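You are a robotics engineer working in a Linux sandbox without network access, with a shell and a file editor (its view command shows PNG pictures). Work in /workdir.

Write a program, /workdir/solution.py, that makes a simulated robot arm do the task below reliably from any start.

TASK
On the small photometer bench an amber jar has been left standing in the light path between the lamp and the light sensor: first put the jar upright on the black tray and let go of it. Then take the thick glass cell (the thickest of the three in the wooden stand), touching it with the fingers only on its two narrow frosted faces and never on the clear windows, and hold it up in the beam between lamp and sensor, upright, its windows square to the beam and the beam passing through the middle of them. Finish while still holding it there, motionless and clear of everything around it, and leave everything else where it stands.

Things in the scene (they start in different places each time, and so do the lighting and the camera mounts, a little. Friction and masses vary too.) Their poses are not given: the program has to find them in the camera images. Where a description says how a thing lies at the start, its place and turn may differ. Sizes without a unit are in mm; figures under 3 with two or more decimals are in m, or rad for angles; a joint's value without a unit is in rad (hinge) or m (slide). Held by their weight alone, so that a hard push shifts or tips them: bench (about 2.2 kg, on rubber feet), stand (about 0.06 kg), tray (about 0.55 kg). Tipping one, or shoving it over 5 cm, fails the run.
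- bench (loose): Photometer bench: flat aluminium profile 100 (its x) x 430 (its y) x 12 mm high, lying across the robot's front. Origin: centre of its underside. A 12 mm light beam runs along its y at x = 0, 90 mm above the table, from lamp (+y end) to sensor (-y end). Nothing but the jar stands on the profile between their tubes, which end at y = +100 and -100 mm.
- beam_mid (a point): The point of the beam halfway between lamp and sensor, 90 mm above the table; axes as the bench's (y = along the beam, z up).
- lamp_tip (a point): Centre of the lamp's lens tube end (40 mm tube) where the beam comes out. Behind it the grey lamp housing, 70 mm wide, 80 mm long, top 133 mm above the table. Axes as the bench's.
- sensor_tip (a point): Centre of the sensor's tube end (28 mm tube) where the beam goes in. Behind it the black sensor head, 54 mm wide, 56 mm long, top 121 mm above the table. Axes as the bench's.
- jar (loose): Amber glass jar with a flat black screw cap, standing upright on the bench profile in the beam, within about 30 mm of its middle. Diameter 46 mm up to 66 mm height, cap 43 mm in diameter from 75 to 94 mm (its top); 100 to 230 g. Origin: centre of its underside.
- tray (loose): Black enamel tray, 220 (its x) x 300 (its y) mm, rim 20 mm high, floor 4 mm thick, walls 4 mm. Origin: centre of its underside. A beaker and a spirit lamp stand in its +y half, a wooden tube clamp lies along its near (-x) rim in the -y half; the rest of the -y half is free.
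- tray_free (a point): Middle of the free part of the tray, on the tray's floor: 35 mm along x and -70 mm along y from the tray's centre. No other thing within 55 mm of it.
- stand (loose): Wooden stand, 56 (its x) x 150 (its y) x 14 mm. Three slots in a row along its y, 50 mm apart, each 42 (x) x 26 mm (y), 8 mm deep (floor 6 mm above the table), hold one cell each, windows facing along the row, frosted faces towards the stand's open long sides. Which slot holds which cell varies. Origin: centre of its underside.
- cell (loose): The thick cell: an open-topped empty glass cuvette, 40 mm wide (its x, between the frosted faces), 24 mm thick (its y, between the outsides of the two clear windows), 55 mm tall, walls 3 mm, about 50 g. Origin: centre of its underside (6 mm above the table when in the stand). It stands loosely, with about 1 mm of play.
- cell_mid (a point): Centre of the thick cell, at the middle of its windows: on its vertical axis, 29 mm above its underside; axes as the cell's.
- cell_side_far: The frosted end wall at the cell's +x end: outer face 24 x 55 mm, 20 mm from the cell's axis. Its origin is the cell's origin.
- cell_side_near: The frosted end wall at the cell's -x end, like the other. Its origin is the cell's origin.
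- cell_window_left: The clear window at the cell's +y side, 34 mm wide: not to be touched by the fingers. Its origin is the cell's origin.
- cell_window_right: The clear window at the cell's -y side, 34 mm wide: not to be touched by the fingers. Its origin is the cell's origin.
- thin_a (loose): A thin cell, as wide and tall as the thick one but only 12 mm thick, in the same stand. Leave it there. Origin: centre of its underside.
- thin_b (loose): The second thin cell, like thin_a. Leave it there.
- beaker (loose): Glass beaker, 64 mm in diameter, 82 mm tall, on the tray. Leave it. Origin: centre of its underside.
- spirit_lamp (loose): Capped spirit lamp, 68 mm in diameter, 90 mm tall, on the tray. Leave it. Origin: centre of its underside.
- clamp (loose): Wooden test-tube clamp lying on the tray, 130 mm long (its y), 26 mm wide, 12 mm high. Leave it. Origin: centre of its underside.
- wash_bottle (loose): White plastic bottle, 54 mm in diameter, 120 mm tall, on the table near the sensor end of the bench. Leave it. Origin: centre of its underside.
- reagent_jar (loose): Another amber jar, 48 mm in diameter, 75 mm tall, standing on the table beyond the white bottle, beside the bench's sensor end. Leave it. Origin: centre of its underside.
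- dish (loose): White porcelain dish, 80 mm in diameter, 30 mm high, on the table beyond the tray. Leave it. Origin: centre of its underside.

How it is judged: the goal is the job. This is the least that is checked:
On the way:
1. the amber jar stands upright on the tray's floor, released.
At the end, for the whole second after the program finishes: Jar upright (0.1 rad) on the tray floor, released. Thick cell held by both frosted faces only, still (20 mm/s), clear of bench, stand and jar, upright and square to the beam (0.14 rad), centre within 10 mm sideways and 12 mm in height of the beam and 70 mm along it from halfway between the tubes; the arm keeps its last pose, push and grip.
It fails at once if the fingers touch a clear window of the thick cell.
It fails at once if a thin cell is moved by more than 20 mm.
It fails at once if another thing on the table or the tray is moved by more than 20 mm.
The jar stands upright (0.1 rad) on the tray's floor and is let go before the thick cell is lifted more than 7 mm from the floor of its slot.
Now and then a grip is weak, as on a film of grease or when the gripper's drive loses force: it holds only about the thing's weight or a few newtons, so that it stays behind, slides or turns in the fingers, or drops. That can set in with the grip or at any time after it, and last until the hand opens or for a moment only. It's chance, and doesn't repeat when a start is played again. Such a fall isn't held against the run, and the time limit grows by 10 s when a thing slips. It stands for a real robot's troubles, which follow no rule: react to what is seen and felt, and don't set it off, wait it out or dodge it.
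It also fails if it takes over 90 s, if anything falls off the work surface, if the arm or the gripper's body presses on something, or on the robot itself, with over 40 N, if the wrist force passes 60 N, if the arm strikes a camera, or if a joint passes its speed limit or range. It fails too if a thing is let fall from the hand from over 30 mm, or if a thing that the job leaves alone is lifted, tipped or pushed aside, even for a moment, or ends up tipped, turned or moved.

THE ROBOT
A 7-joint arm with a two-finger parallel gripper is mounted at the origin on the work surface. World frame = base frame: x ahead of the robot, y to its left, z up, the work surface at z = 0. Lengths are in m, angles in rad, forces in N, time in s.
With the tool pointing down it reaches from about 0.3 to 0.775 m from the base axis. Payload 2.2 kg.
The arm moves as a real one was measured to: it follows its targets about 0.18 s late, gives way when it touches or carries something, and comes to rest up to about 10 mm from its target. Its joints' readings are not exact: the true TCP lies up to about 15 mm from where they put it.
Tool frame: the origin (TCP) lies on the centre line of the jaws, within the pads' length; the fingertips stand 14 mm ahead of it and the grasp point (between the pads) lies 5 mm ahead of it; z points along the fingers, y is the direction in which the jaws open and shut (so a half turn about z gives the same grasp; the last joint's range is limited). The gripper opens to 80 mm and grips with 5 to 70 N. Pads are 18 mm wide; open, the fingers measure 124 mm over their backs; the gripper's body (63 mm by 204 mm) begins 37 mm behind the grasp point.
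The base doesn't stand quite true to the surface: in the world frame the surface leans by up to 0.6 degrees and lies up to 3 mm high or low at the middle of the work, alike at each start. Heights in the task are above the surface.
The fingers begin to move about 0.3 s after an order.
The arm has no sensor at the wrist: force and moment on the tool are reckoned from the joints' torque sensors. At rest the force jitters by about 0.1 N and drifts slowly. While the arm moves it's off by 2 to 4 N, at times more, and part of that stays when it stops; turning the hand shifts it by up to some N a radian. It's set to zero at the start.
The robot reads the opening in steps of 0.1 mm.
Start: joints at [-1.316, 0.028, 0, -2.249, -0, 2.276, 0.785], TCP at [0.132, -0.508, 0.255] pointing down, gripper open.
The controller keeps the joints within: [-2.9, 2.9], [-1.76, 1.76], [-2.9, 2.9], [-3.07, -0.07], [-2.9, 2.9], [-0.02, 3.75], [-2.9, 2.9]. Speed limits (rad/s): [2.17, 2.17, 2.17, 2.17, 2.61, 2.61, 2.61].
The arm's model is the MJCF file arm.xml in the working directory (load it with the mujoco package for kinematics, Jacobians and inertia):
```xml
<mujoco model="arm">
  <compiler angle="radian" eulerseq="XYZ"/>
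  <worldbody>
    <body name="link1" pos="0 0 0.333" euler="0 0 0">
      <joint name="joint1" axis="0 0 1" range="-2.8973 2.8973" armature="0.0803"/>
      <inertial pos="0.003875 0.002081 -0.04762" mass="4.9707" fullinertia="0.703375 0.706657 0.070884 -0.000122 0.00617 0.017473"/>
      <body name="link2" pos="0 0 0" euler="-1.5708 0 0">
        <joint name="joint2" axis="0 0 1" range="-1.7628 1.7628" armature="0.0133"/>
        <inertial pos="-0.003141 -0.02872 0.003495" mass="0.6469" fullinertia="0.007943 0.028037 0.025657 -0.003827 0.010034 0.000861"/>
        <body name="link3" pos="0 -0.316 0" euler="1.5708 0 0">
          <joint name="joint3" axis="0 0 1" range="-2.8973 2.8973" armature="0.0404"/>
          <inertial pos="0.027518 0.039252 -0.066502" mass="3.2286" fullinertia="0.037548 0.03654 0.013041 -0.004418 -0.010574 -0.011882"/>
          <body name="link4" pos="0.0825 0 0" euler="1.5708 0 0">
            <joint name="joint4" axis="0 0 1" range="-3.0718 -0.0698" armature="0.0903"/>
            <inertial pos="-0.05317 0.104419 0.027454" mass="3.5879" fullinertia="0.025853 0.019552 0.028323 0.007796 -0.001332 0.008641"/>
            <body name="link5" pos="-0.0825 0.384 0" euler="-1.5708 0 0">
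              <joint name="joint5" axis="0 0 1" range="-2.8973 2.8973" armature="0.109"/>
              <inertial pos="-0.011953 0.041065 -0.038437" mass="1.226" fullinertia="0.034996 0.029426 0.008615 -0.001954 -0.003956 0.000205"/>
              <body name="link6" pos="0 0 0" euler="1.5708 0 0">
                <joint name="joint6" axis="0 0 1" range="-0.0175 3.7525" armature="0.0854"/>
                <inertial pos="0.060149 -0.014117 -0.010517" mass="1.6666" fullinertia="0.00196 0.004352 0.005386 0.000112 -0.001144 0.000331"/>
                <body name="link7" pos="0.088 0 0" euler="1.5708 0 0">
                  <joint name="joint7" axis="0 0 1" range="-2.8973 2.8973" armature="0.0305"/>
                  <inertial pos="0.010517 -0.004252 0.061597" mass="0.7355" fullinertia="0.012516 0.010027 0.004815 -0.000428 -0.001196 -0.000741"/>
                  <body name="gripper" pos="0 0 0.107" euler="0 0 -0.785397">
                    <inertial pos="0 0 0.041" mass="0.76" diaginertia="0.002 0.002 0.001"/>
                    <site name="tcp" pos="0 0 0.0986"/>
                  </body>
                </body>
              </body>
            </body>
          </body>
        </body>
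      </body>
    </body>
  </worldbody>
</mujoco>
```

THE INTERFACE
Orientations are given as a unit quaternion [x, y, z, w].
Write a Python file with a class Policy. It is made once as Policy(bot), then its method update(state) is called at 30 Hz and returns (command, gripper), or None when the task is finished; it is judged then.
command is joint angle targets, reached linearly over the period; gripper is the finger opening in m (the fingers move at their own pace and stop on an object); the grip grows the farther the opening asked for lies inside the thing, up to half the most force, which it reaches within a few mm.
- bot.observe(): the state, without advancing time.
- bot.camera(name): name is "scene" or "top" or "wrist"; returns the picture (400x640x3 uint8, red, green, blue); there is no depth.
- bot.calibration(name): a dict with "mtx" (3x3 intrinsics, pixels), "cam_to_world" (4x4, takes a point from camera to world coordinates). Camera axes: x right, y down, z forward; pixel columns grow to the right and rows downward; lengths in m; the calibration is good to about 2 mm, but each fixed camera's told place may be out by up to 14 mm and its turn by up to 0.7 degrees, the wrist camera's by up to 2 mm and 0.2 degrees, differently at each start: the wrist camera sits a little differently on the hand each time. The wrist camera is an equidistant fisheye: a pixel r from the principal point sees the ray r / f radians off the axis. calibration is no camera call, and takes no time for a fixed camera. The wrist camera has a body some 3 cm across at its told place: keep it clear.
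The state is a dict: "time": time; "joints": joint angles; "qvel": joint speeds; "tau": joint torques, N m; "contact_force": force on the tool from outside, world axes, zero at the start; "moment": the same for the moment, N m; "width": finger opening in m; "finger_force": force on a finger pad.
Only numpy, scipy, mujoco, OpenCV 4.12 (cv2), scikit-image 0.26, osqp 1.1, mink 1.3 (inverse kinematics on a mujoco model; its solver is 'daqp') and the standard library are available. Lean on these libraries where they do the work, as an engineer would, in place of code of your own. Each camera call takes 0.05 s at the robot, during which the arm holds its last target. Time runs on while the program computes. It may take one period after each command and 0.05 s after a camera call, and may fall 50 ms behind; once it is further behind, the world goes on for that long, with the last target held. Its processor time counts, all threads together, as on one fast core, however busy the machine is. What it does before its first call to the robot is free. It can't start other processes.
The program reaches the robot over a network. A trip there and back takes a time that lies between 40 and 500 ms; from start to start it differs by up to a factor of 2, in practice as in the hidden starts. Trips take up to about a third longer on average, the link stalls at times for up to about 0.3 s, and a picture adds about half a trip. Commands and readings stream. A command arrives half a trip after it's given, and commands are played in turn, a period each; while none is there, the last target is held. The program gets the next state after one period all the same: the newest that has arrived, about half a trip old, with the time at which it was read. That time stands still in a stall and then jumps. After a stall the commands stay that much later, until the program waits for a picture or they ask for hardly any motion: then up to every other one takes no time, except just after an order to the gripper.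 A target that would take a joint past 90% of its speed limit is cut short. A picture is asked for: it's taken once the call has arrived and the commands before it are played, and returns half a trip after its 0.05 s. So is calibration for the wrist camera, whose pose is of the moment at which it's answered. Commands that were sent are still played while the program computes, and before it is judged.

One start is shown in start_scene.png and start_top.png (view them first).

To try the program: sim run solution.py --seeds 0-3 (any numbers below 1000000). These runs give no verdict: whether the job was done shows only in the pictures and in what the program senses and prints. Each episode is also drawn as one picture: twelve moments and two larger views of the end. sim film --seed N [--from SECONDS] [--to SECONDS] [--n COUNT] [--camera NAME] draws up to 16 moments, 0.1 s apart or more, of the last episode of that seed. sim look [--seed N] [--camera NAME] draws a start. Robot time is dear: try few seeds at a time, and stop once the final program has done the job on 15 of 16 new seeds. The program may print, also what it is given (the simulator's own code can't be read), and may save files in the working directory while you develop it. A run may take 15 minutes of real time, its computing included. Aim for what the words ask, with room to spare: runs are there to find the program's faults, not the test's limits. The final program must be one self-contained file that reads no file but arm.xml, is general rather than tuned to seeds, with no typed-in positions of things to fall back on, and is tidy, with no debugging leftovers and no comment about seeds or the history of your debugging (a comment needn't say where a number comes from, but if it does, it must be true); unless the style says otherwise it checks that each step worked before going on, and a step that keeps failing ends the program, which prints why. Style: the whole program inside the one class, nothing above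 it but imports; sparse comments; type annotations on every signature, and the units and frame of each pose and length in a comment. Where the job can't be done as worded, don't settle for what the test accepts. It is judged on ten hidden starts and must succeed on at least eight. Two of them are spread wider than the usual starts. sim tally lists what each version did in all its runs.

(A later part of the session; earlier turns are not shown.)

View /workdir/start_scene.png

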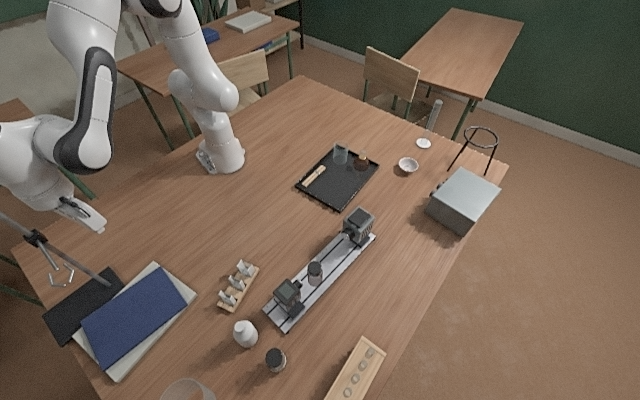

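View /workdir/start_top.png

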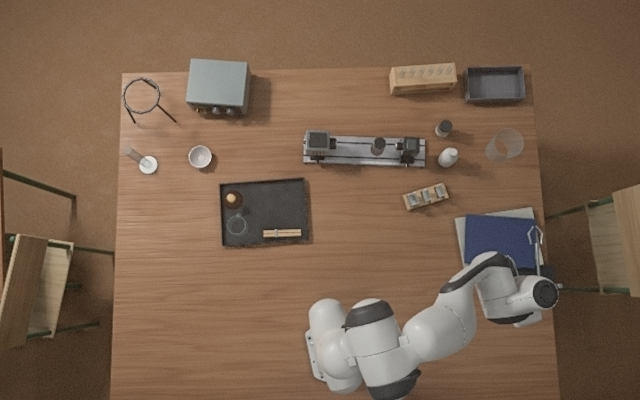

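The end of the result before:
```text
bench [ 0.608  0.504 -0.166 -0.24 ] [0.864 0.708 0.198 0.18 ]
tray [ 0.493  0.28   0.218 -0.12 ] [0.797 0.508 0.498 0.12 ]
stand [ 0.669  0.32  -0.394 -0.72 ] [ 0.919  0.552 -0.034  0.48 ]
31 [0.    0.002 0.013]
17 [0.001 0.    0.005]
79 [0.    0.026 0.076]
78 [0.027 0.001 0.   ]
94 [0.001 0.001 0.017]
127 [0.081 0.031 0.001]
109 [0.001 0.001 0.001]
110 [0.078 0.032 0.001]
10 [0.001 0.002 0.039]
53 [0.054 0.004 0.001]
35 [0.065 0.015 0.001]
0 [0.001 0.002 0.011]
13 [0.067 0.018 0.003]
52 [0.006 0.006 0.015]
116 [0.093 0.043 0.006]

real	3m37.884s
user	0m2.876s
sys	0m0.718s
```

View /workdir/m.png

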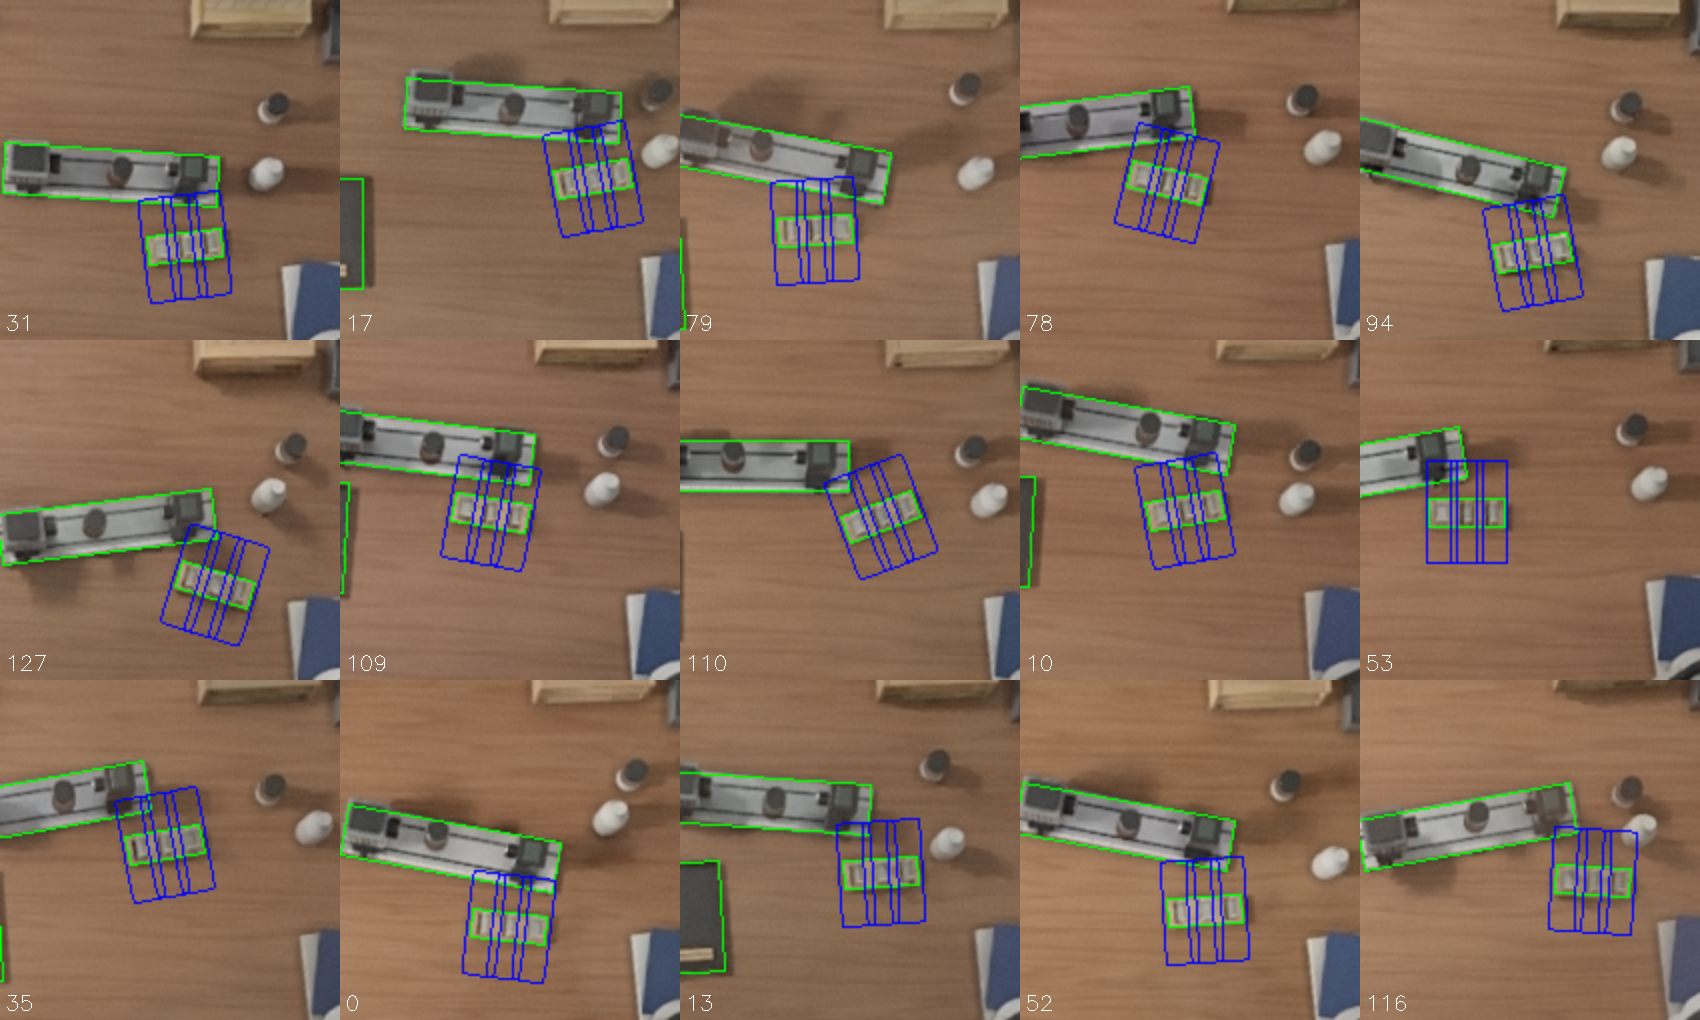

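```bash
cd /workdir; cat > solution.py <<'E'
from collections.abc import Generator, Sequence
from itertools import product
from types import SimpleNamespace
from typing import Any

import cv2
import mink
import mujoco
import numpy as np
from scipy.ndimage import gaussian_filter1d
from scipy.optimize import least_squares
from scipy.spatial.transform import Rotation, Slerp


class Policy:
    """Moves the jar from the bench to the tray, then holds the thick cell in the beam.

    Lengths are in m, angles in rad, times in s. A pose is a 4x4 matrix into the world frame (the
    base frame as the joint readings give it) unless its comment names another frame. A thing's own
    frame has its origin in the centre of its underside. A box is (centre, size) in the frame named.
    A model is a list of convex parts: (corners in the thing's frame, colour that sets it off).
    """

    RATE = 30
    TRIES = 4

    # m, each in the thing's own frame
    BENCH = (0.100, 0.430, 0.012)
    TRAY = (0.220, 0.300, 0.020)
    STAND = (0.056, 0.150, 0.014)
    CELL = (0.040, 0.024, 0.055)
    THIN, WALL, CELL_MID, CELL_GRASP = 0.012, 0.003, 0.029, 0.040
    JAR_WIDTH, JAR_GRASP = 0.046, 0.066
    SLOTS = ((0, -0.05, 0.006), (0, 0, 0.006), (0, 0.05, 0.006))
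    TRAY_FREE = (0.035, -0.070, 0.004)
    BEAM = (0, -0.010, 0.090)
    BENCH_FITTINGS = (((0, 0.170, 0.067), (0.070, 0.090, 0.133)), ((0, 0.115, 0.055), (0.040, 0.030, 0.110)),
                      ((0, -0.155, 0.061), (0.054, 0.070, 0.121)), ((0, -0.112, 0.052), (0.028, 0.024, 0.104)))
    TRAY_GLASSWARE = ((0, 0.080, 0.047), (0.220, 0.140, 0.094))
    STAND_WITH_CELLS = ((0, 0, 0.031), (0.056, 0.150, 0.061))
    BOTTLE = ((0, 0, 0.060), (0.058, 0.058, 0.120))

    # m, tool frame
    GRASP_POINT, OPEN = 0.005, 0.080
    HAND_BODY = ((0, 0, -0.072), (0.063, 0.204, 0.080))

    # Weights on log red, green and blue that are higher on a part than around it.
    PALE, WOOD, WHITE, DARK, AMBER = (-3, 3, 0), (-2, 3, 0), (0, 0, 1), (-1, 0, 0), (1.5, 0, -1.5)

    # The arm's response, fitted to its motion: SI units, per joint and at the flange in world axes.
    JOINT_STIFFNESS = np.diag([40, 30, 50, 25, 35, 25, 10])
    JOINT_DAMPING = np.diag([6.3, 5.9, 6.8, 5.5, 3.5, 2.5, 1.5])
    FLANGE_STIFFNESS = np.diag([400, 400, 400, 15, 15, 15])
    FLANGE_DAMPING = np.diag([37, 37, 37, 2, 2, 2])
    FRICTION = np.array([0.80, 1.20, 0.72, 1.26, 1.01, 0.46, 0.53])
    TORQUE_BIAS = np.array([-0.15, -0.18, -0.05, 0.0, 0.02, -0.02, -0.14])

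    def __init__(self, bot: Any) -> None:
        self.arm = mujoco.MjModel.from_xml_path("arm.xml")
        self.data = mujoco.MjData(self.arm)
        self.solver = mink.Configuration(self.arm)
        self.reach_task = mink.FrameTask("tcp", "site", position_cost=1.0, orientation_cost=1.0)
        self.elbow_task = mink.PostureTask(self.arm, cost=[0, 0, 0.05, 0, 0, 0, 0])
        self.elbow_task.set_target(np.zeros(7))
        self.limits = [mink.ConfigurationLimit(self.arm)]
        self.jar_model = [(self.cylinder(0.0215, 0.075, 0.094), self.DARK),
                          (self.cylinder(0.023, 0.0, 0.066), self.AMBER)]
        self.cell_model = self.frosted_walls(self.CELL[1], (0, 0, 0))
        self.bot = bot
        self.state = bot.observe()
        self.command = np.array(self.state["joints"])
        self.opening = self.OPEN
        self.payload = 0.0  # N
        self.held_width: float | None = None  # m, finger opening on the thing held
        self.things: dict[str, np.ndarray] = {}  # poses
        self.job = self.run()

    def update(self, state: dict) -> tuple[np.ndarray, float] | None:
        self.state = state
        try:
            next(self.job)
        except StopIteration:
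            return None
        except RuntimeError as reason:
            print(f"Stopped at {state['time']:.1f} s: {reason}")
            return None
        return self.command, self.opening

    #JOB

    # Geometry

    @staticmethod
    def pose(place: Sequence[float] = (0, 0, 0), turn: Sequence[float] = (0, 0, 0)) -> np.ndarray:
        """Transform from a place (m) and a rotation vector (rad), in the frame it is applied in."""
        matrix = np.eye(4)
        matrix[:3, :3] = Rotation.from_rotvec(turn).as_matrix()
        matrix[:3, 3] = place
        return matrix

    @staticmethod
    def apply(pose: np.ndarray, points: np.ndarray) -> np.ndarray:
        return points @ pose[:3, :3].T + pose[:3, 3]

    @staticmethod
    def yaw(pose: np.ndarray) -> float:
        return float(np.arctan2(pose[1, 0], pose[0, 0]))

    @staticmethod
    def lattice(centre: Sequence[float], size: Sequence[float], count: int = 2) -> np.ndarray:
        """Points filling a box, m in the box's frame; by default its corners."""
        return np.array(list(product(np.linspace(-0.5, 0.5, count), repeat=3))) * size + centre

    @staticmethod
    def cylinder(radius: float, bottom: float, top: float) -> np.ndarray:
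        """Points on both rims, m in the thing's frame."""
        angles = np.linspace(0, 2 * np.pi, 32, endpoint=False)
        return np.array([(radius * np.cos(a), radius * np.sin(a), z) for z in (bottom, top) for a in angles])

    def slab(self, size: Sequence[float], colour: Sequence[float]) -> list:
        return [(self.lattice((0, 0, size[2] / 2), size), colour)]

    def frosted_walls(self, thickness: float, place: Sequence[float]) -> list:
        """Model of a cell that stands at `place` (m, in the model's frame)."""
        width, _, height = self.CELL
        return [(self.lattice((side * (width - self.WALL) / 2, 0, height / 2), (self.WALL, thickness, height)) + place,
                 self.WHITE) for side in (-1, 1)]

    def stand_model(self, thick_slot: int) -> list:
        cells = [self.frosted_walls(self.CELL[1] if i == thick_slot else self.THIN, place)
                 for i, place in enumerate(self.SLOTS)]
        return sum(cells, self.slab(self.STAND, self.WOOD))

    # Vision

    def picture(self, camera: str) -> SimpleNamespace:
        image = self.bot.camera(camera)
        view = SimpleNamespace(log=np.log(image.astype(np.float32) + 8), fisheye=camera == "wrist")
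        if view.fisheye:
            self.state = self.bot.observe()
            view.tool, view.width, view.lens = self.tool(), self.state["width"], self.lens
            view.pose = view.tool @ self.mount
        else:
            calibration = self.bot.calibration(camera)
            view.pose, view.lens = np.array(calibration["cam_to_world"]), np.array(calibration["mtx"])
        return view

    def project(self, view: SimpleNamespace, points: np.ndarray) -> np.ndarray:
        """Pixels of world points."""
        rays = (points - view.pose[:3, 3]) @ view.pose[:3, :3]
        if view.fisheye:
            radius = np.hypot(rays[..., 0], rays[..., 1]) + 1e-12
            scale = np.arctan2(radius, rays[..., 2]) / radius
        else:
            scale = 1 / rays[..., 2]
        return rays[..., :2] * (scale * view.lens[0, 0])[..., None] + view.lens[:2, 2]

    @staticmethod
    def sample(image: np.ndarray, pixels: np.ndarray) -> np.ndarray:
        return cv2.remap(image, pixels.astype(np.float32), None, cv2.INTER_LINEAR, borderMode=cv2.BORDER_REPLICATE)

    def find_layout(self, view: SimpleNamespace) -> dict[str, np.ndarray]:
        """Rough poses from the top camera: footprints that stand out against the reddish table."""
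        step = 0.005  # m per cell of a map that covers the arm's reach, world frame
        x, y = np.meshgrid(np.arange(0.08, 0.88, step), np.arange(-0.72, 0.72, step))
        free = np.hypot(x, y) < 0.8
        found = {}
        for name, size, height, widest_turn in (("bench", self.BENCH, 0.012, 0.6), ("tray", self.TRAY, 0.012, 0.5),
                                                ("stand", self.STAND, 0.012, 1.2), ("bottle", self.BOTTLE[1], 0.07, 0)):
            plan = self.sample(view.log, self.project(view, np.dstack([x, y, np.full_like(x, height)])))
            plan = cv2.GaussianBlur(plan, (0, 0), 0.6)
            redness, light = plan[..., 0] - plan[..., 1], plan[..., 1] - np.median(plan[..., 1])
            pale = np.clip(2 - 2 * redness / np.median(redness), 0, 1)
            inside = pale if name in ("bench", "tray") else pale * np.clip((light + 0.2) / 0.3, 0, 1)
            half = int(np.hypot(*size[:2]) / 2 / step) + 5
            grid = np.dstack(np.meshgrid(*[np.arange(-half, half + 1) * step] * 2))
            best = (0.0,)
            for turn in np.linspace(-widest_turn, widest_turn, int(widest_turn / 0.025) + 1):
                outside = (abs(grid @ self.pose(turn=(0, 0, turn))[:2, :2]) - np.array(size[:2]) / 2).max(-1)
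                core, ring = outside < 0, (outside > 0.003) & (outside < 0.016)
                score = cv2.filter2D(inside, -1, core / core.sum()) - cv2.filter2D(pale, -1, ring / ring.sum())
                peak = np.argmax(score * free)
                best = max(best, (score.flat[peak], x.flat[peak], y.flat[peak], turn))
            if best[0] < 0.3:
                raise RuntimeError(f"the top camera does not show the {name}")
            found[name] = self.pose((best[1], best[2], 0), (0, 0, best[3]))
            local = (np.dstack([x, y]) - best[1:3]) @ found[name][:2, :2]
            free &= (abs(local) > np.array(size[:2]) / 2 + 0.02).any(-1)
            if name == "stand":
                free &= (y < 0) & (x > best[1] - 0.05)
        return found

    def centre_camera(self, view: SimpleNamespace) -> None:
        """Shifts the camera's mount sideways until the closed pads show on the tool's centre line."""
        across, along = np.arange(-0.016, 0.0161, 0.0001), np.linspace(0.0, 0.010, 11)  # m, tool y and z
        pad_sides = np.array([[(0.009, y, z) for y in across] for z in along])
        profile = self.sample(view.log, self.project(view, self.apply(view.tool, pad_sides))).mean((0, 2))
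        slope = gaussian_filter1d(profile, 3, order=1)
        middle = len(across) // 2
        left, right = across[np.argmin(slope[:middle])], across[middle + np.argmax(slope[middle:])]
        if abs(right - left - 0.016) > 0.003 or abs(left + right) > 0.008:
            raise RuntimeError("the wrist camera does not show the pads")
        self.mount[1, 3] -= (left + right) / 2
        view.pose = view.tool @ self.mount

    def in_sight(self, view: SimpleNamespace, points: np.ndarray) -> np.ndarray:
        """Which world points are in the wrist picture and not behind the hand or a finger."""
        pixels = self.project(view, points)
        seen = ((pixels > 6) & (pixels < np.array(view.log.shape[1::-1]) - 6)).all(-1)
        eye = self.mount[:3, 3]
        rays = self.apply(np.linalg.inv(view.tool), points) - eye + 1e-9
        # boxes in the tool frame
        fingers = [((0, side * (view.width / 2 + 0.015), -0.012), (0.022, 0.031, 0.056)) for side in (-1, 1)]
        for centre, size in [((0, 0, -0.072), (0.040, 0.3, 0.080))] + fingers:
            hits = np.sort([(centre + side * np.array(size) / 2 - eye) / rays for side in (-1, 1)], axis=0)
            seen &= hits[0].max(-1) > np.minimum(hits[1].min(-1), 1)
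        return seen

    def outline(self, view: SimpleNamespace, model: list, pose: np.ndarray) -> tuple[np.ndarray, ...]:
        """Visible silhouette: points (m, thing's frame), inward normals in the picture, colours."""
        points, tangents, colours = [], [], []
        for corners, colour in model:
            rays = self.apply(pose, corners) - view.pose[:3, 3]
            flat = (rays[:, :2] / np.maximum(-rays[:, 2:], 1e-3)).astype(np.float32)
            hull = corners[cv2.convexHull(flat, returnPoints=False).ravel()]
            for start, edge in zip(hull, np.roll(hull, -1, axis=0) - hull):
                length = np.linalg.norm(edge)
                count = int(np.clip(length / 0.002, 1, 60))
                points.extend(start + edge * ((np.arange(count) + 0.5) / count)[:, None])
                tangents += [edge / length] * count
                colours += [colour] * count
        points = np.array(points)
        world = self.apply(pose, points)
        ahead = self.project(view, self.apply(pose, points + 1e-4 * np.array(tangents))) - self.project(view, world)
        length = np.linalg.norm(ahead, axis=1)
        keep = self.in_sight(view, world) & (length > 0.03)
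        normals = ahead[keep, ::-1] * (1, -1) / length[keep, None]
        return points[keep], normals, np.array(colours, np.float32)[keep]

    def contrast(self, view: SimpleNamespace, pixels: np.ndarray, normals: np.ndarray, colours: np.ndarray,
                 gap: float) -> np.ndarray:
        """Step in colour from `gap` pixels outside an outline to as far inside it."""
        step = self.sample(view.log, pixels + gap * normals) - self.sample(view.log, pixels - gap * normals)
        return np.einsum("kni,ni->kn", step, colours)

    def support(self, view: SimpleNamespace, model: list, pose: np.ndarray) -> float:
        """How well the picture bears out the model's outline, from -1 to 1."""
        points, normals, colours = self.outline(view, model, pose)
        if len(points) < 10:
            return 0.0
        pixels = self.project(view, self.apply(pose, points))[None]
        return float(np.tanh(self.contrast(view, pixels, normals, colours, 1.5) / 0.12).mean())

    def search(self, view: SimpleNamespace, model: list, guess: np.ndarray, span: Sequence[float], step: float,
               turns: Sequence[float] = (0,), lifts: Sequence[float] = (0,)) -> np.ndarray:
        """Best pose on a grid; span, step and lifts in m, turns about z, all in the frame of `guess`."""
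        axes = [np.arange(-int(half / step), int(half / step) + 1) * step for half in span]
        shifts = np.array(list(product(*axes, lifts))) @ guess[:3, :3].T
        best, best_score = guess, -np.inf
        for turn in turns:
            pose = guess @ self.pose(turn=(0, 0, turn))
            points, normals, colours = self.outline(view, model, pose)
            if len(points) < 10:
                continue
            some = slice(None, None, len(points) // 100 + 1)
            world = self.apply(pose, points[some])
            gap = max(1.5, step * view.lens[0, 0] / np.linalg.norm(world.mean(0) - view.pose[:3, 3]))
            steps = self.contrast(view, self.project(view, world + shifts[:, None]), normals[some], colours[some], gap)
            scores = np.tanh(steps / 0.2).mean(1)
            if scores.max() > best_score:
                best, best_score = self.pose(shifts[scores.argmax()]) @ pose, scores.max()
        return best

    def fit(self, view: SimpleNamespace, model: list, guess: np.ndarray, spread: Sequence[float],
            reaches: Sequence[int] = (6, 4, 2)) -> np.ndarray:
        """Pulls the outline onto the nearest edges; spread is the guess's doubt in its own frame (m, rad)."""

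        def moved(change: np.ndarray) -> np.ndarray:
            return guess @ self.pose(*np.split(change * spread, 2))

        def misfit(change: np.ndarray) -> np.ndarray:
            error = ((self.project(view, self.apply(moved(change), points)) - edges) * normals).sum(1)
            return np.r_[weights * np.arctan(error / softness) * softness, change]

        change = np.zeros(6)
        for reach in reaches:
            points, normals, colours = self.outline(view, model, moved(change))
            if len(points) < 10:
                break
            pixels = self.project(view, self.apply(moved(change), points))
            offsets = np.arange(-reach, reach + 0.1, 0.25)
            steps = self.contrast(view, pixels + offsets[:, None, None] * normals, normals, colours, 0.8)
            pick = (steps * np.exp(-0.5 * (offsets[:, None] / reach) ** 2)).argmax(0)
            edges = pixels + offsets[pick, None] * normals
            weights = 0.5 * np.clip(steps[pick, np.arange(len(pick))] / 0.12, 0, 1) * (abs(offsets[pick]) < reach)
            softness = reach / 2
            change = least_squares(misfit, change, max_nfev=6).x
        return moved(change)

    #MOTION
E
cat > dev/vis.py <<'E'
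import numpy as np, cv2
def draw(P,view,items,scale=1.5):
    im=cv2.resize(np.clip(np.exp(view.log)-8,0,255).astype('u1')[...,::-1],None,fx=scale,fy=scale,interpolation=cv2.INTER_CUBIC)
    for (model,pose),c in zip(items,[(0,255,0),(0,0,255),(255,0,0),(0,255,255),(255,0,255)]*4):
        pts,n,_=P.outline(view,model,pose)
        for p in P.project(view,P.apply(pose,pts)):
            x,y=np.round((p+.5)*scale-.5).astype(int); im[y,x]=c
            if scale>1.2: im[y:y+2,x:x+1]=c
    return im
def grid(ims,n):
    ims=ims+[0*ims[0]]*(-len(ims)%n); return np.vstack([np.hstack(ims[i:i+n]) for i in range(0,len(ims),n)])
E
cat > dev/a6.py <<'E'
import sys; sys.path.insert(0,'.')
import numpy as np, pickle, cv2, time, mujoco
from types import SimpleNamespace as NS
from solution import Policy
from vis import *
np.set_printoptions(precision=4,suppress=True,linewidth=150); cv2.setNumThreads(1)
Policy.run=lambda s:None
P=Policy(NS(observe=lambda:{'joints':np.zeros(7)}))
def fk(q):
    P.data.qpos[:]=q; mujoco.mj_kinematics(P.arm,P.data); T=np.eye(4);T[:3,:3]=P.data.site_xmat[0].reshape(3,3);T[:3,3]=P.data.site_xpos[0]; return T
from scipy.spatial.transform import Rotation as R
def s(T): return np.r_[T[:3,3],R.from_matrix(T[:3,:3]).as_euler('xyz')]
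for k,f in enumerate(['0.400','0.416']):
    D=pickle.load(open(f'data/p1_{f}.pk','rb')); V=[]
    for tag,im,cal,st in D['pics']:
        T=fk(st['joints']); P.mount=np.linalg.inv(T)@cal['cam_to_world']; 
        V.append(NS(log=np.log(im.astype('f4')+8),fisheye=True,tool=T,width=st['width'],lens=cal['mtx'],pose=cal['cam_to_world']))
    print(P.mount[:3,3]); P.centre_camera(V[3]); print(P.mount[:3,3])
    for v in V: v.pose=v.tool@P.mount
    G={n:P.pose((o[1],o[2],0),(0,0,o[3])) for n,o in D['o'].items()}; ims=[]
    t=time.time()
    g=P.search(V[0],P.slab(P.STAND,P.WOOD),G['stand'],(0.05,0.05),0.003,(-.06,0,.06),(-.012,0,.012)); print(s(g),time.time()-t)
    g=P.fit(V[0],P.slab(P.STAND,P.WOOD),g,(.01,.01,.01,.01,.01,.05)); print(s(g),time.time()-t)
    for v in V[:3]:
        r=[]
        for i in range(3):
            p=P.fit(v,P.stand_model(i),g,(.01,.01,.01,.015,.015,.05),(4,2)); r.append((P.support(v,P.stand_model(i),p),i,p))
        print([round(a[0],3) for a in r]); _,i,p=max(r); print('stand',s(p))
        c=P.fit(v,P.cell_model,p@P.pose(P.SLOTS[i]),(.002,.001,.0003,.002,.002,.02),(4,2)); print('cell',s(c),P.support(v,P.cell_model,c))
        if v is not V[1]: ims.append(draw(P,v,[(P.stand_model(i),p),(P.cell_model,c)]))
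    M=P.slab(P.BENCH,P.PALE)
    g=P.search(V[5],M,G['bench'],(0.05,0.05),0.004,(-.04,0,.04),(-.012,0,.012)); print(s(g))
    for v in V[5:8]:
        p=P.fit(v,M,g,(.01,.01,.01,.015,.015,.05)); print('bench',s(p),P.support(v,M,p))
        if v is V[5]: j=P.search(v,P.jar_model,p@P.pose((0,0,.012)),(.03,.06),.002); b=p
        jj=P.fit(v,P.jar_model,j,(.005,.005,.005,.005,.005,1e-4)); print('jar',s(jj),P.support(v,P.jar_model,jj))
        ims.append(draw(P,v,[(M,p),(P.jar_model,jj)]+[([(P.lattice(*x),P.DARK)],b) for x in P.BENCH_FITTINGS]))
    M=P.slab(P.TRAY,P.PALE); v=V[8]
    g=P.search(v,M,G['tray'],(0.05,0.05),0.004,(-.04,0,.04),(-.012,0,.012)); p=P.fit(v,M,g,(.01,.01,.01,.015,.015,.05)); print('tray',s(p),P.support(v,M,p))
    ims.append(draw(P,v,[(M,p)])); cv2.imwrite(f'm{k}.png',grid(ims,2))
E
python dev/a6.py
```

View /workdir/m0.png

View /workdir/m1.png

```text
[ 0.076   0.0058 -0.0782]
[ 0.076   0.0054 -0.0782]
[ 0.3996 -0.196   0.012   0.      0.     -0.06  ] 0.10769391059875488
[ 0.3995 -0.1967  0.0089 -0.0033 -0.0001 -0.0689] 0.1231374740600586
[0.796, 0.57, 0.682]
stand [ 0.3995 -0.1964  0.0087 -0.0213 -0.0038 -0.0676]
cell [ 0.3962 -0.2458  0.0158 -0.0213 -0.0039 -0.07  ] 0.7434999346733093
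[0.709, 0.541, 0.556]
stand [ 0.4    -0.1953  0.008  -0.0188 -0.0026 -0.0668]
cell [ 0.3967 -0.2446  0.015  -0.0188 -0.0027 -0.0679] 0.6190558671951294
[0.64, 0.492, 0.478]
stand [ 0.4004 -0.1946  0.0075 -0.0175 -0.0048 -0.0649]
cell [ 0.3972 -0.2439  0.0144 -0.0175 -0.0048 -0.0665] 0.4548588991165161
[ 0.5639 -0.0267  0.012   0.      0.     -0.18  ]
bench [ 0.5639 -0.0286  0.0109 -0.0084  0.0001 -0.1673] 0.7355961203575134
jar [ 0.5726  0.0272  0.0174 -0.008   0.     -0.1673] 0.4324769675731659
bench [ 0.5635 -0.0297  0.0084 -0.0108  0.0004 -0.1638] 0.721344530582428
jar [ 0.573   0.031   0.0139 -0.0083  0.0002 -0.1673] 0.2677113115787506
bench [ 0.5638 -0.0268  0.0072 -0.013  -0.0001 -0.1624] 0.998232364654541
jar [ 0.5729  0.0287  0.0222 -0.0084  0.0003 -0.1673] 0.19505555927753448
tray [ 0.4013  0.4219  0.0016 -0.0216 -0.0127 -0.0194] 0.9888480305671692
[ 0.076   0.0058 -0.0782]
[ 0.076   0.0075 -0.0782]
[ 0.4328 -0.29    0.012   0.      0.     -0.36  ] 0.07150125503540039
[ 0.4315 -0.2907  0.011  -0.0016  0.0001 -0.3328] 0.08672142028808594
[0.588, 0.656, 0.528]
stand [ 0.4316 -0.2908  0.01   -0.0189 -0.0045 -0.3326]
cell [ 0.4318 -0.2904  0.016  -0.019  -0.0046 -0.3287] 0.5551575422286987
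[0.574, 0.636, 0.468]
stand [ 0.4322 -0.2897  0.0095 -0.0159 -0.005  -0.3327]
cell [ 0.4324 -0.2893  0.0155 -0.016  -0.0052 -0.3305] 0.5231707692146301
[0.557, 0.655, 0.519]
stand [ 0.4326 -0.289   0.0091 -0.0158 -0.0061 -0.3316]
cell [ 0.4327 -0.2887  0.0151 -0.0158 -0.0063 -0.3311] 0.5379847884178162
[0.5855 0.1334 0.012  0.     0.     0.14  ]
bench [ 0.5853  0.1301  0.0115 -0.0049 -0.0002  0.1663] 0.747925877571106
jar [ 0.5849  0.0869  0.0156 -0.0065 -0.0025  0.1663] 0.5282534956932068
bench [ 0.5846  0.1332  0.0092 -0.0078  0.      0.1699] 0.8708885908126831
jar [ 0.584   0.0898  0.019  -0.0065 -0.0029  0.1663] 0.5845531821250916
bench [ 0.5843  0.1331  0.0081 -0.0116  0.0001  0.1715] 0.93278568983078
jar [ 0.5838  0.0906  0.0176 -0.0074 -0.0039  0.1663] 0.8915817737579346
tray [ 0.3257  0.3733  0.0047 -0.009  -0.0152  0.0526] 0.9654978513717651
```

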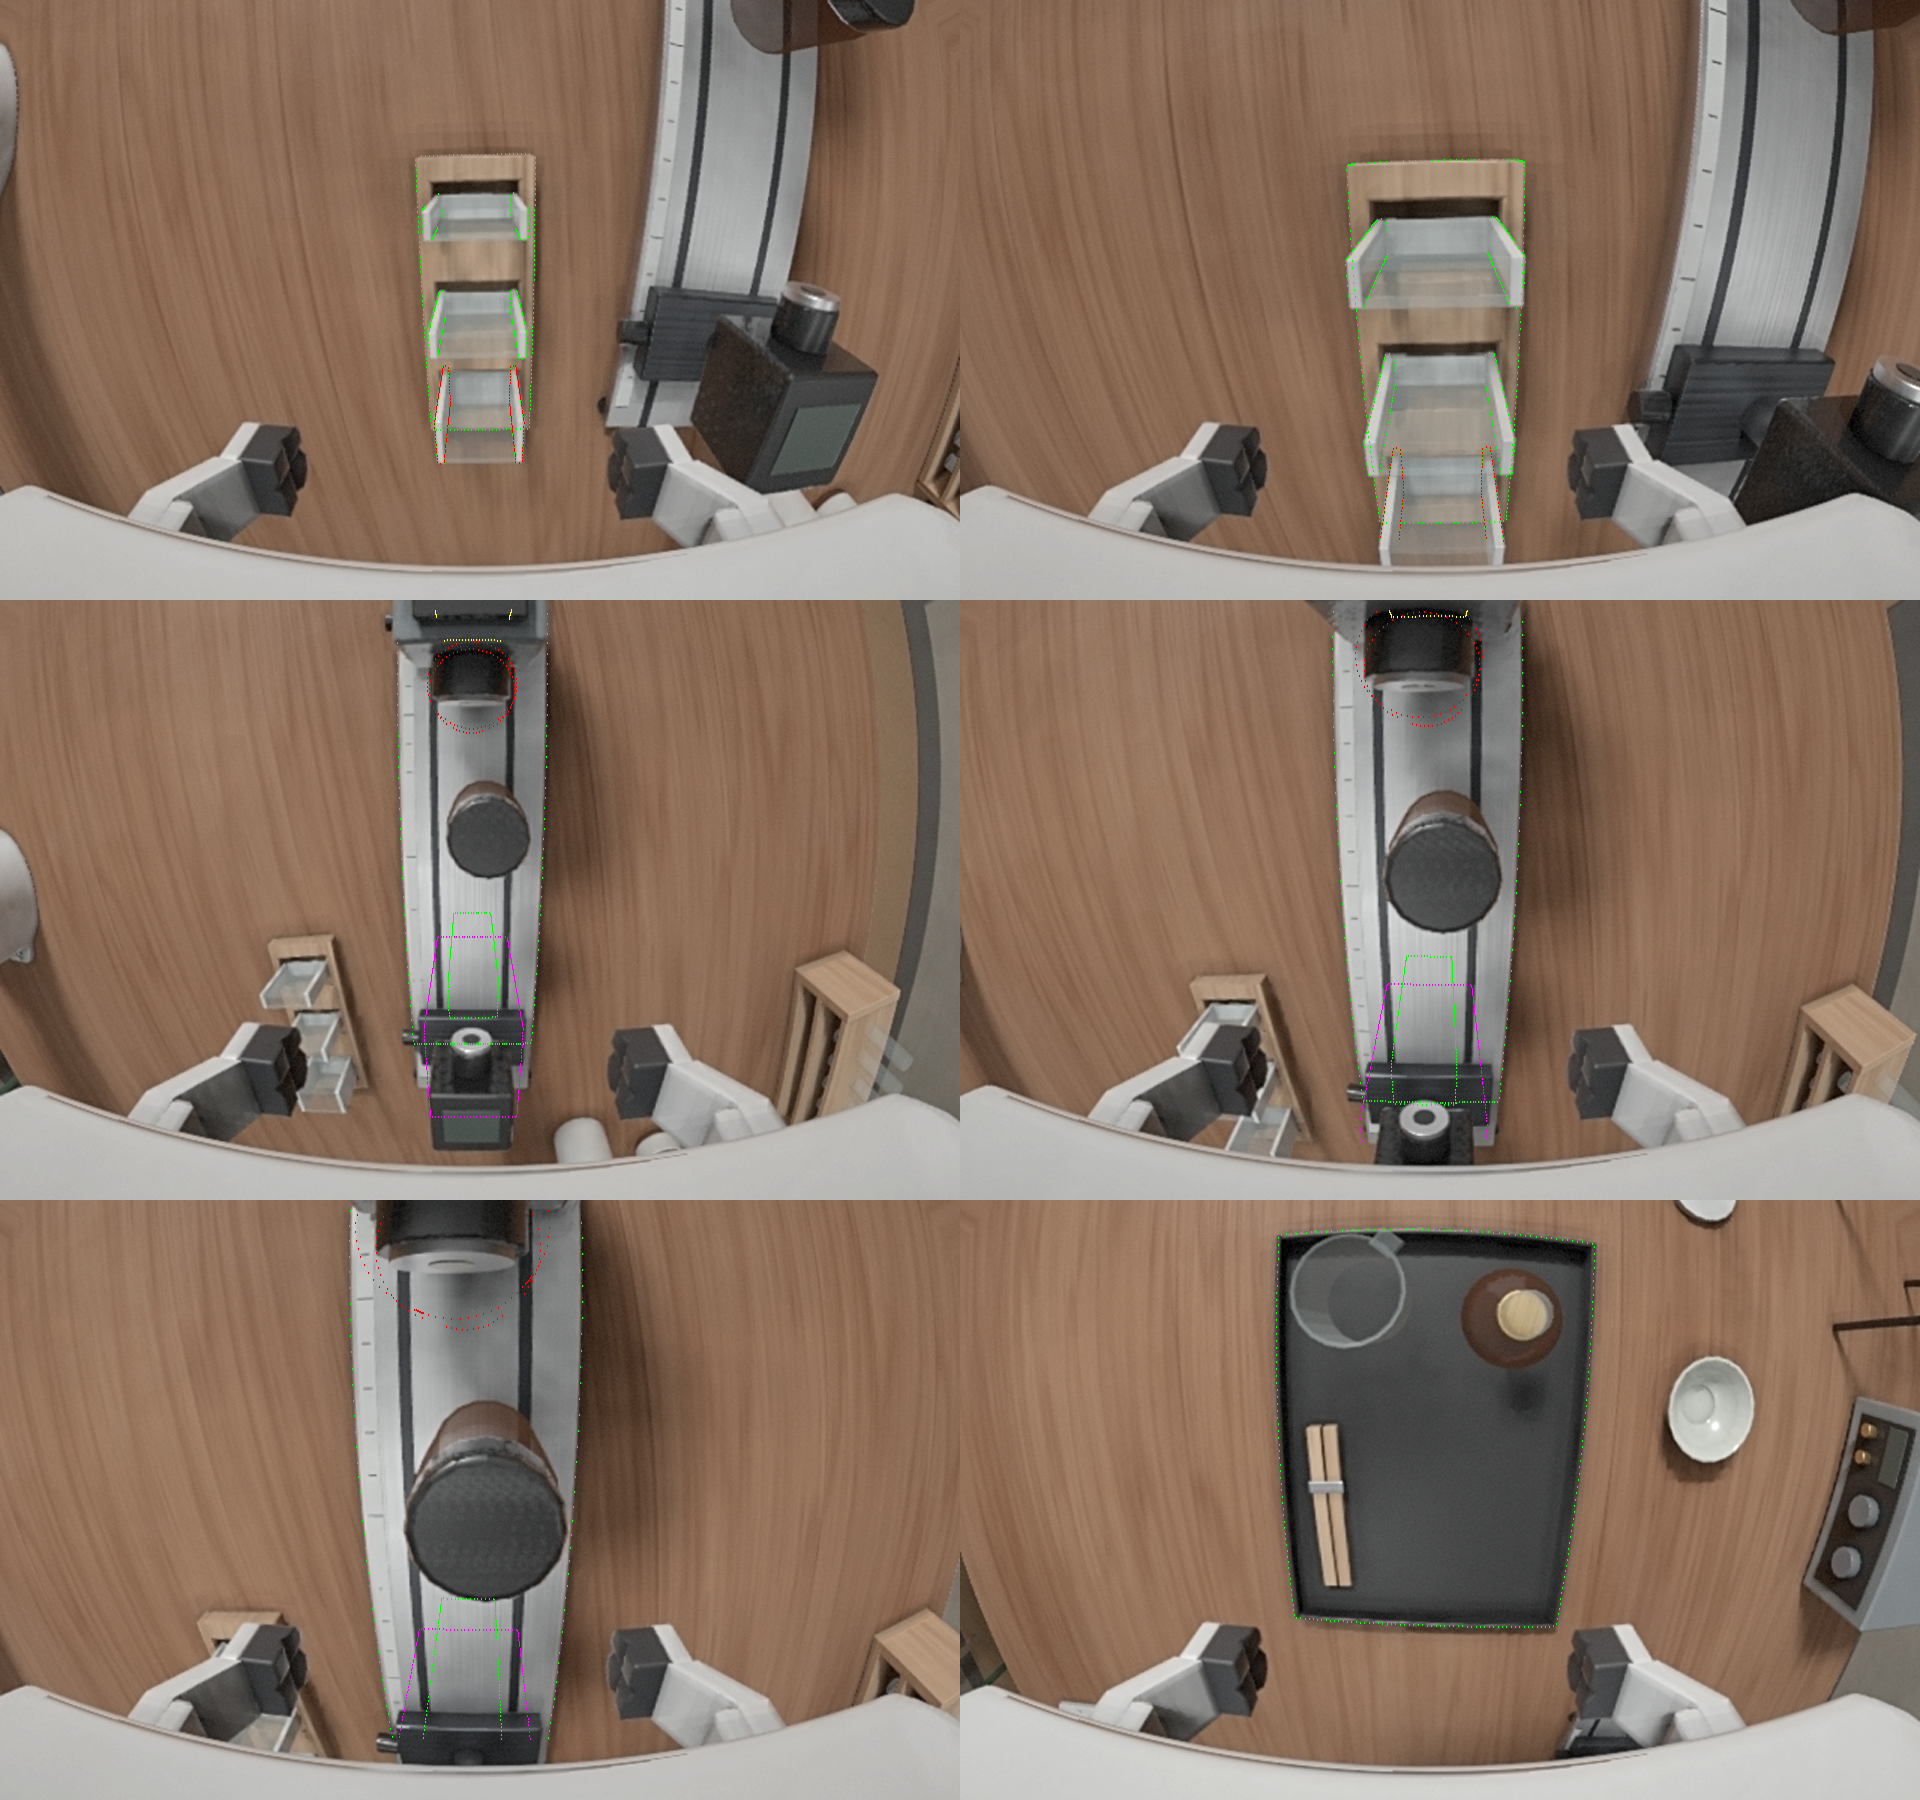

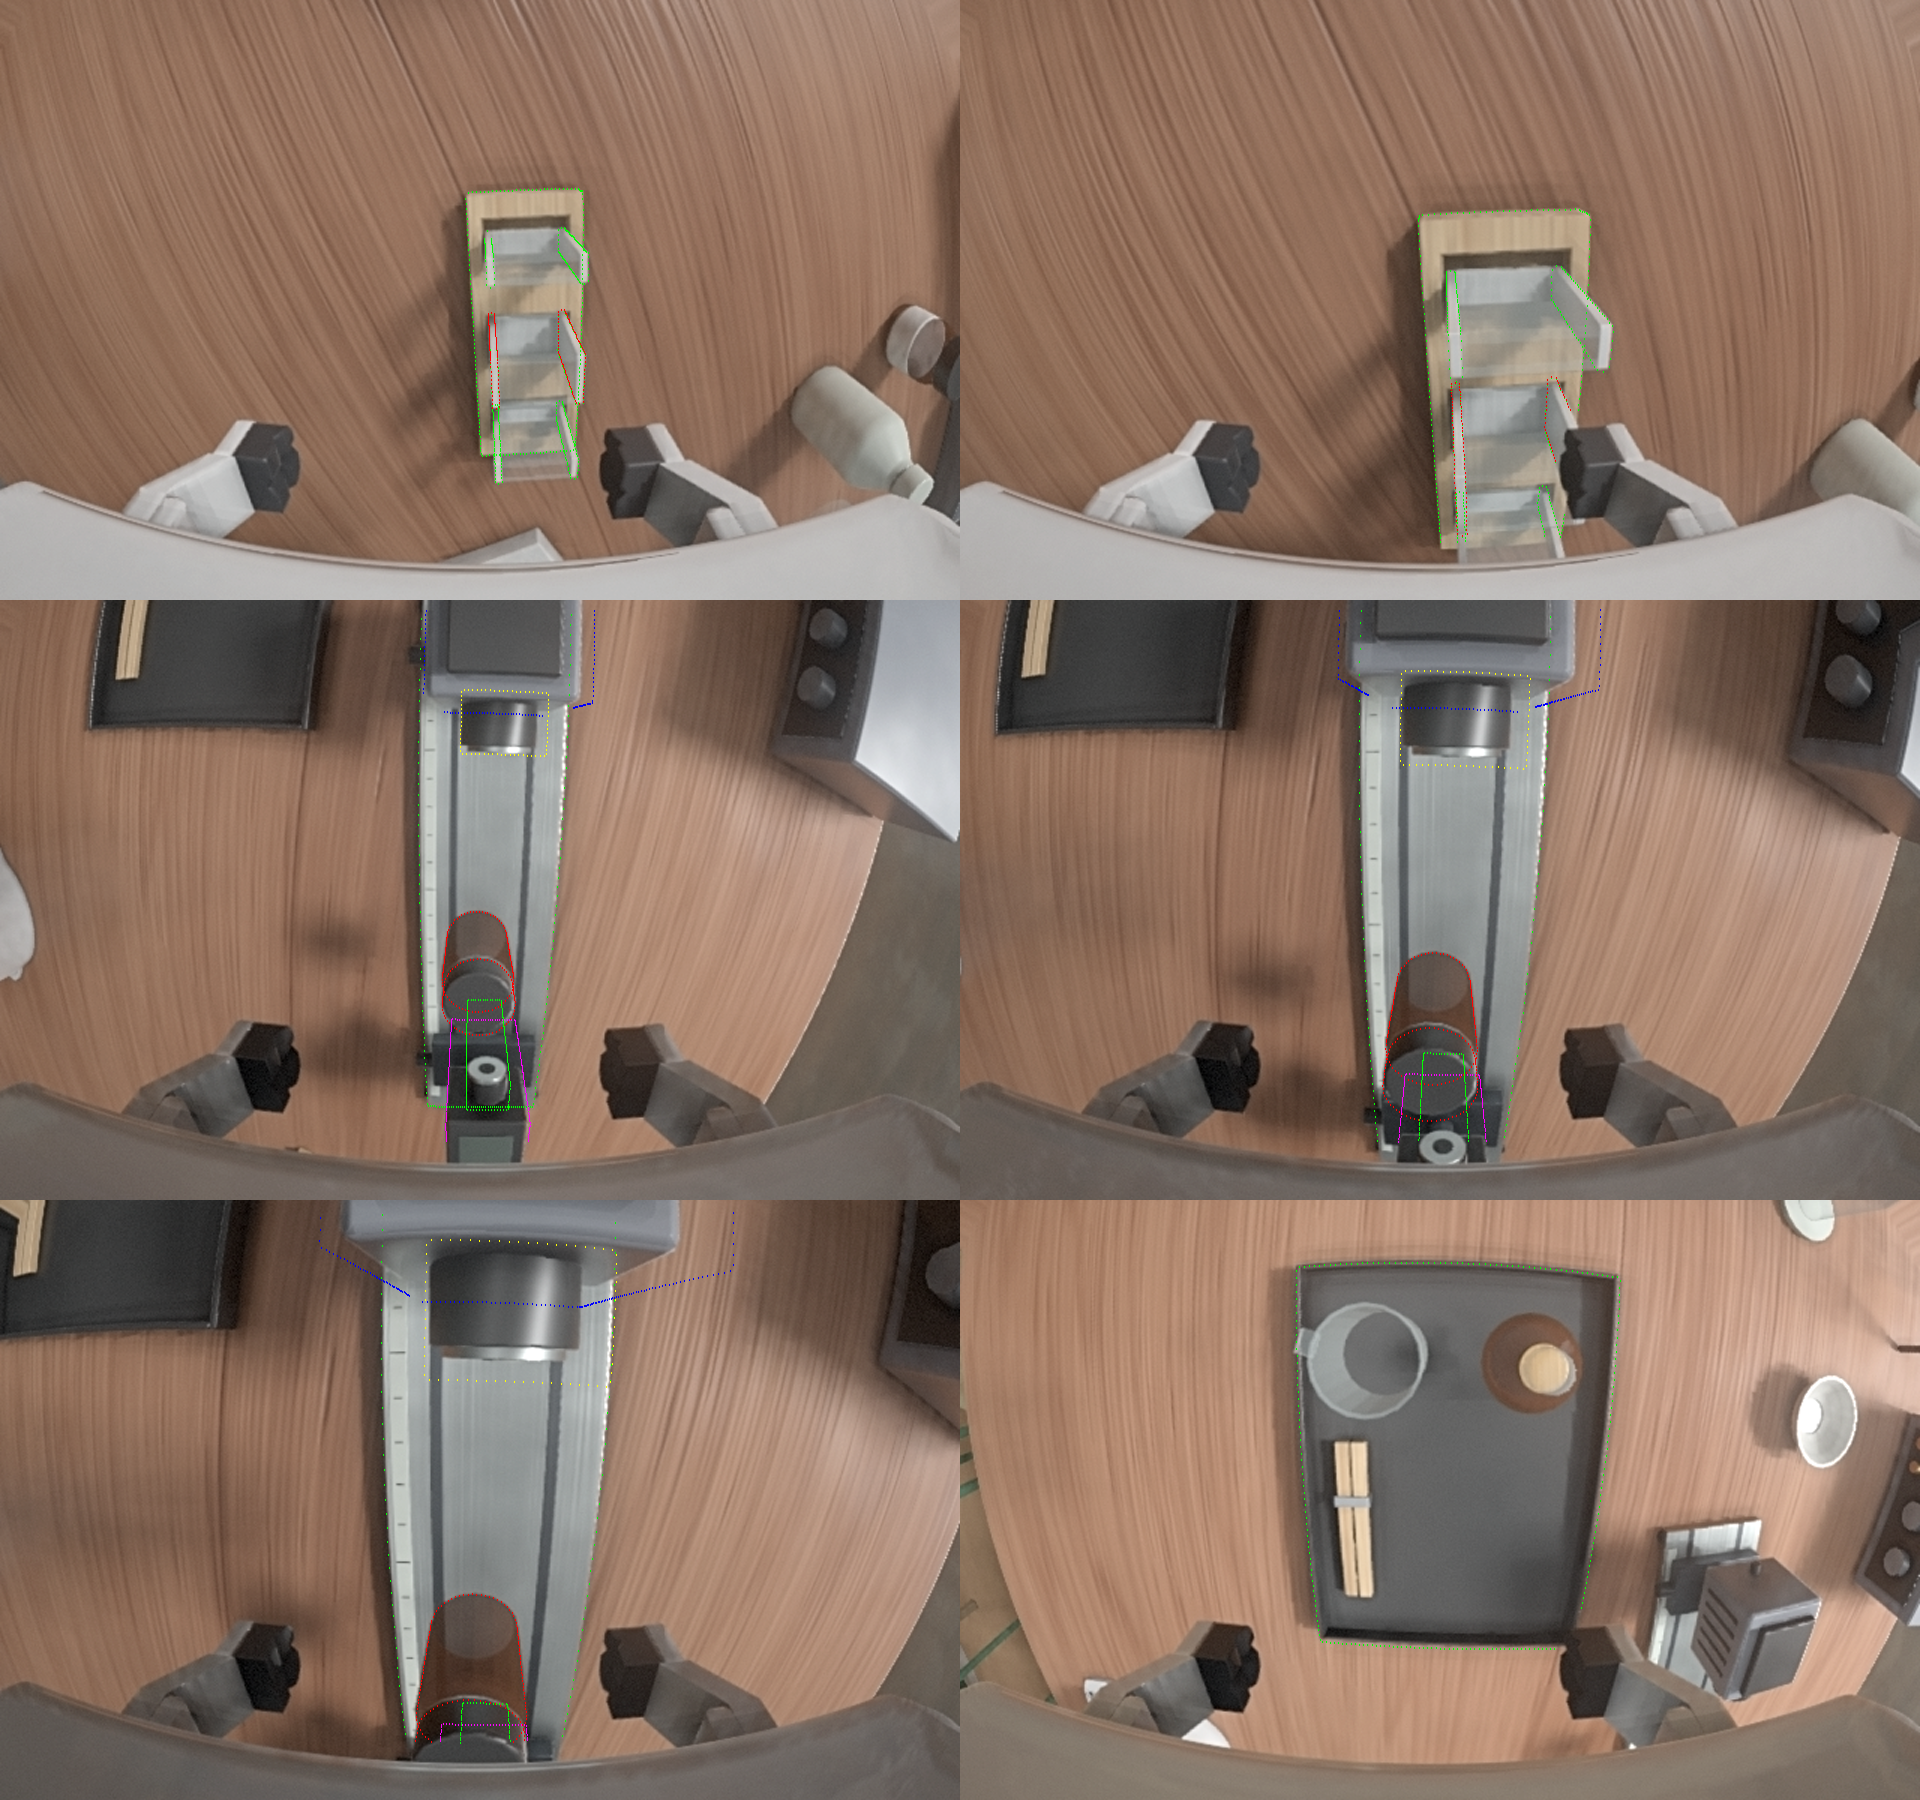

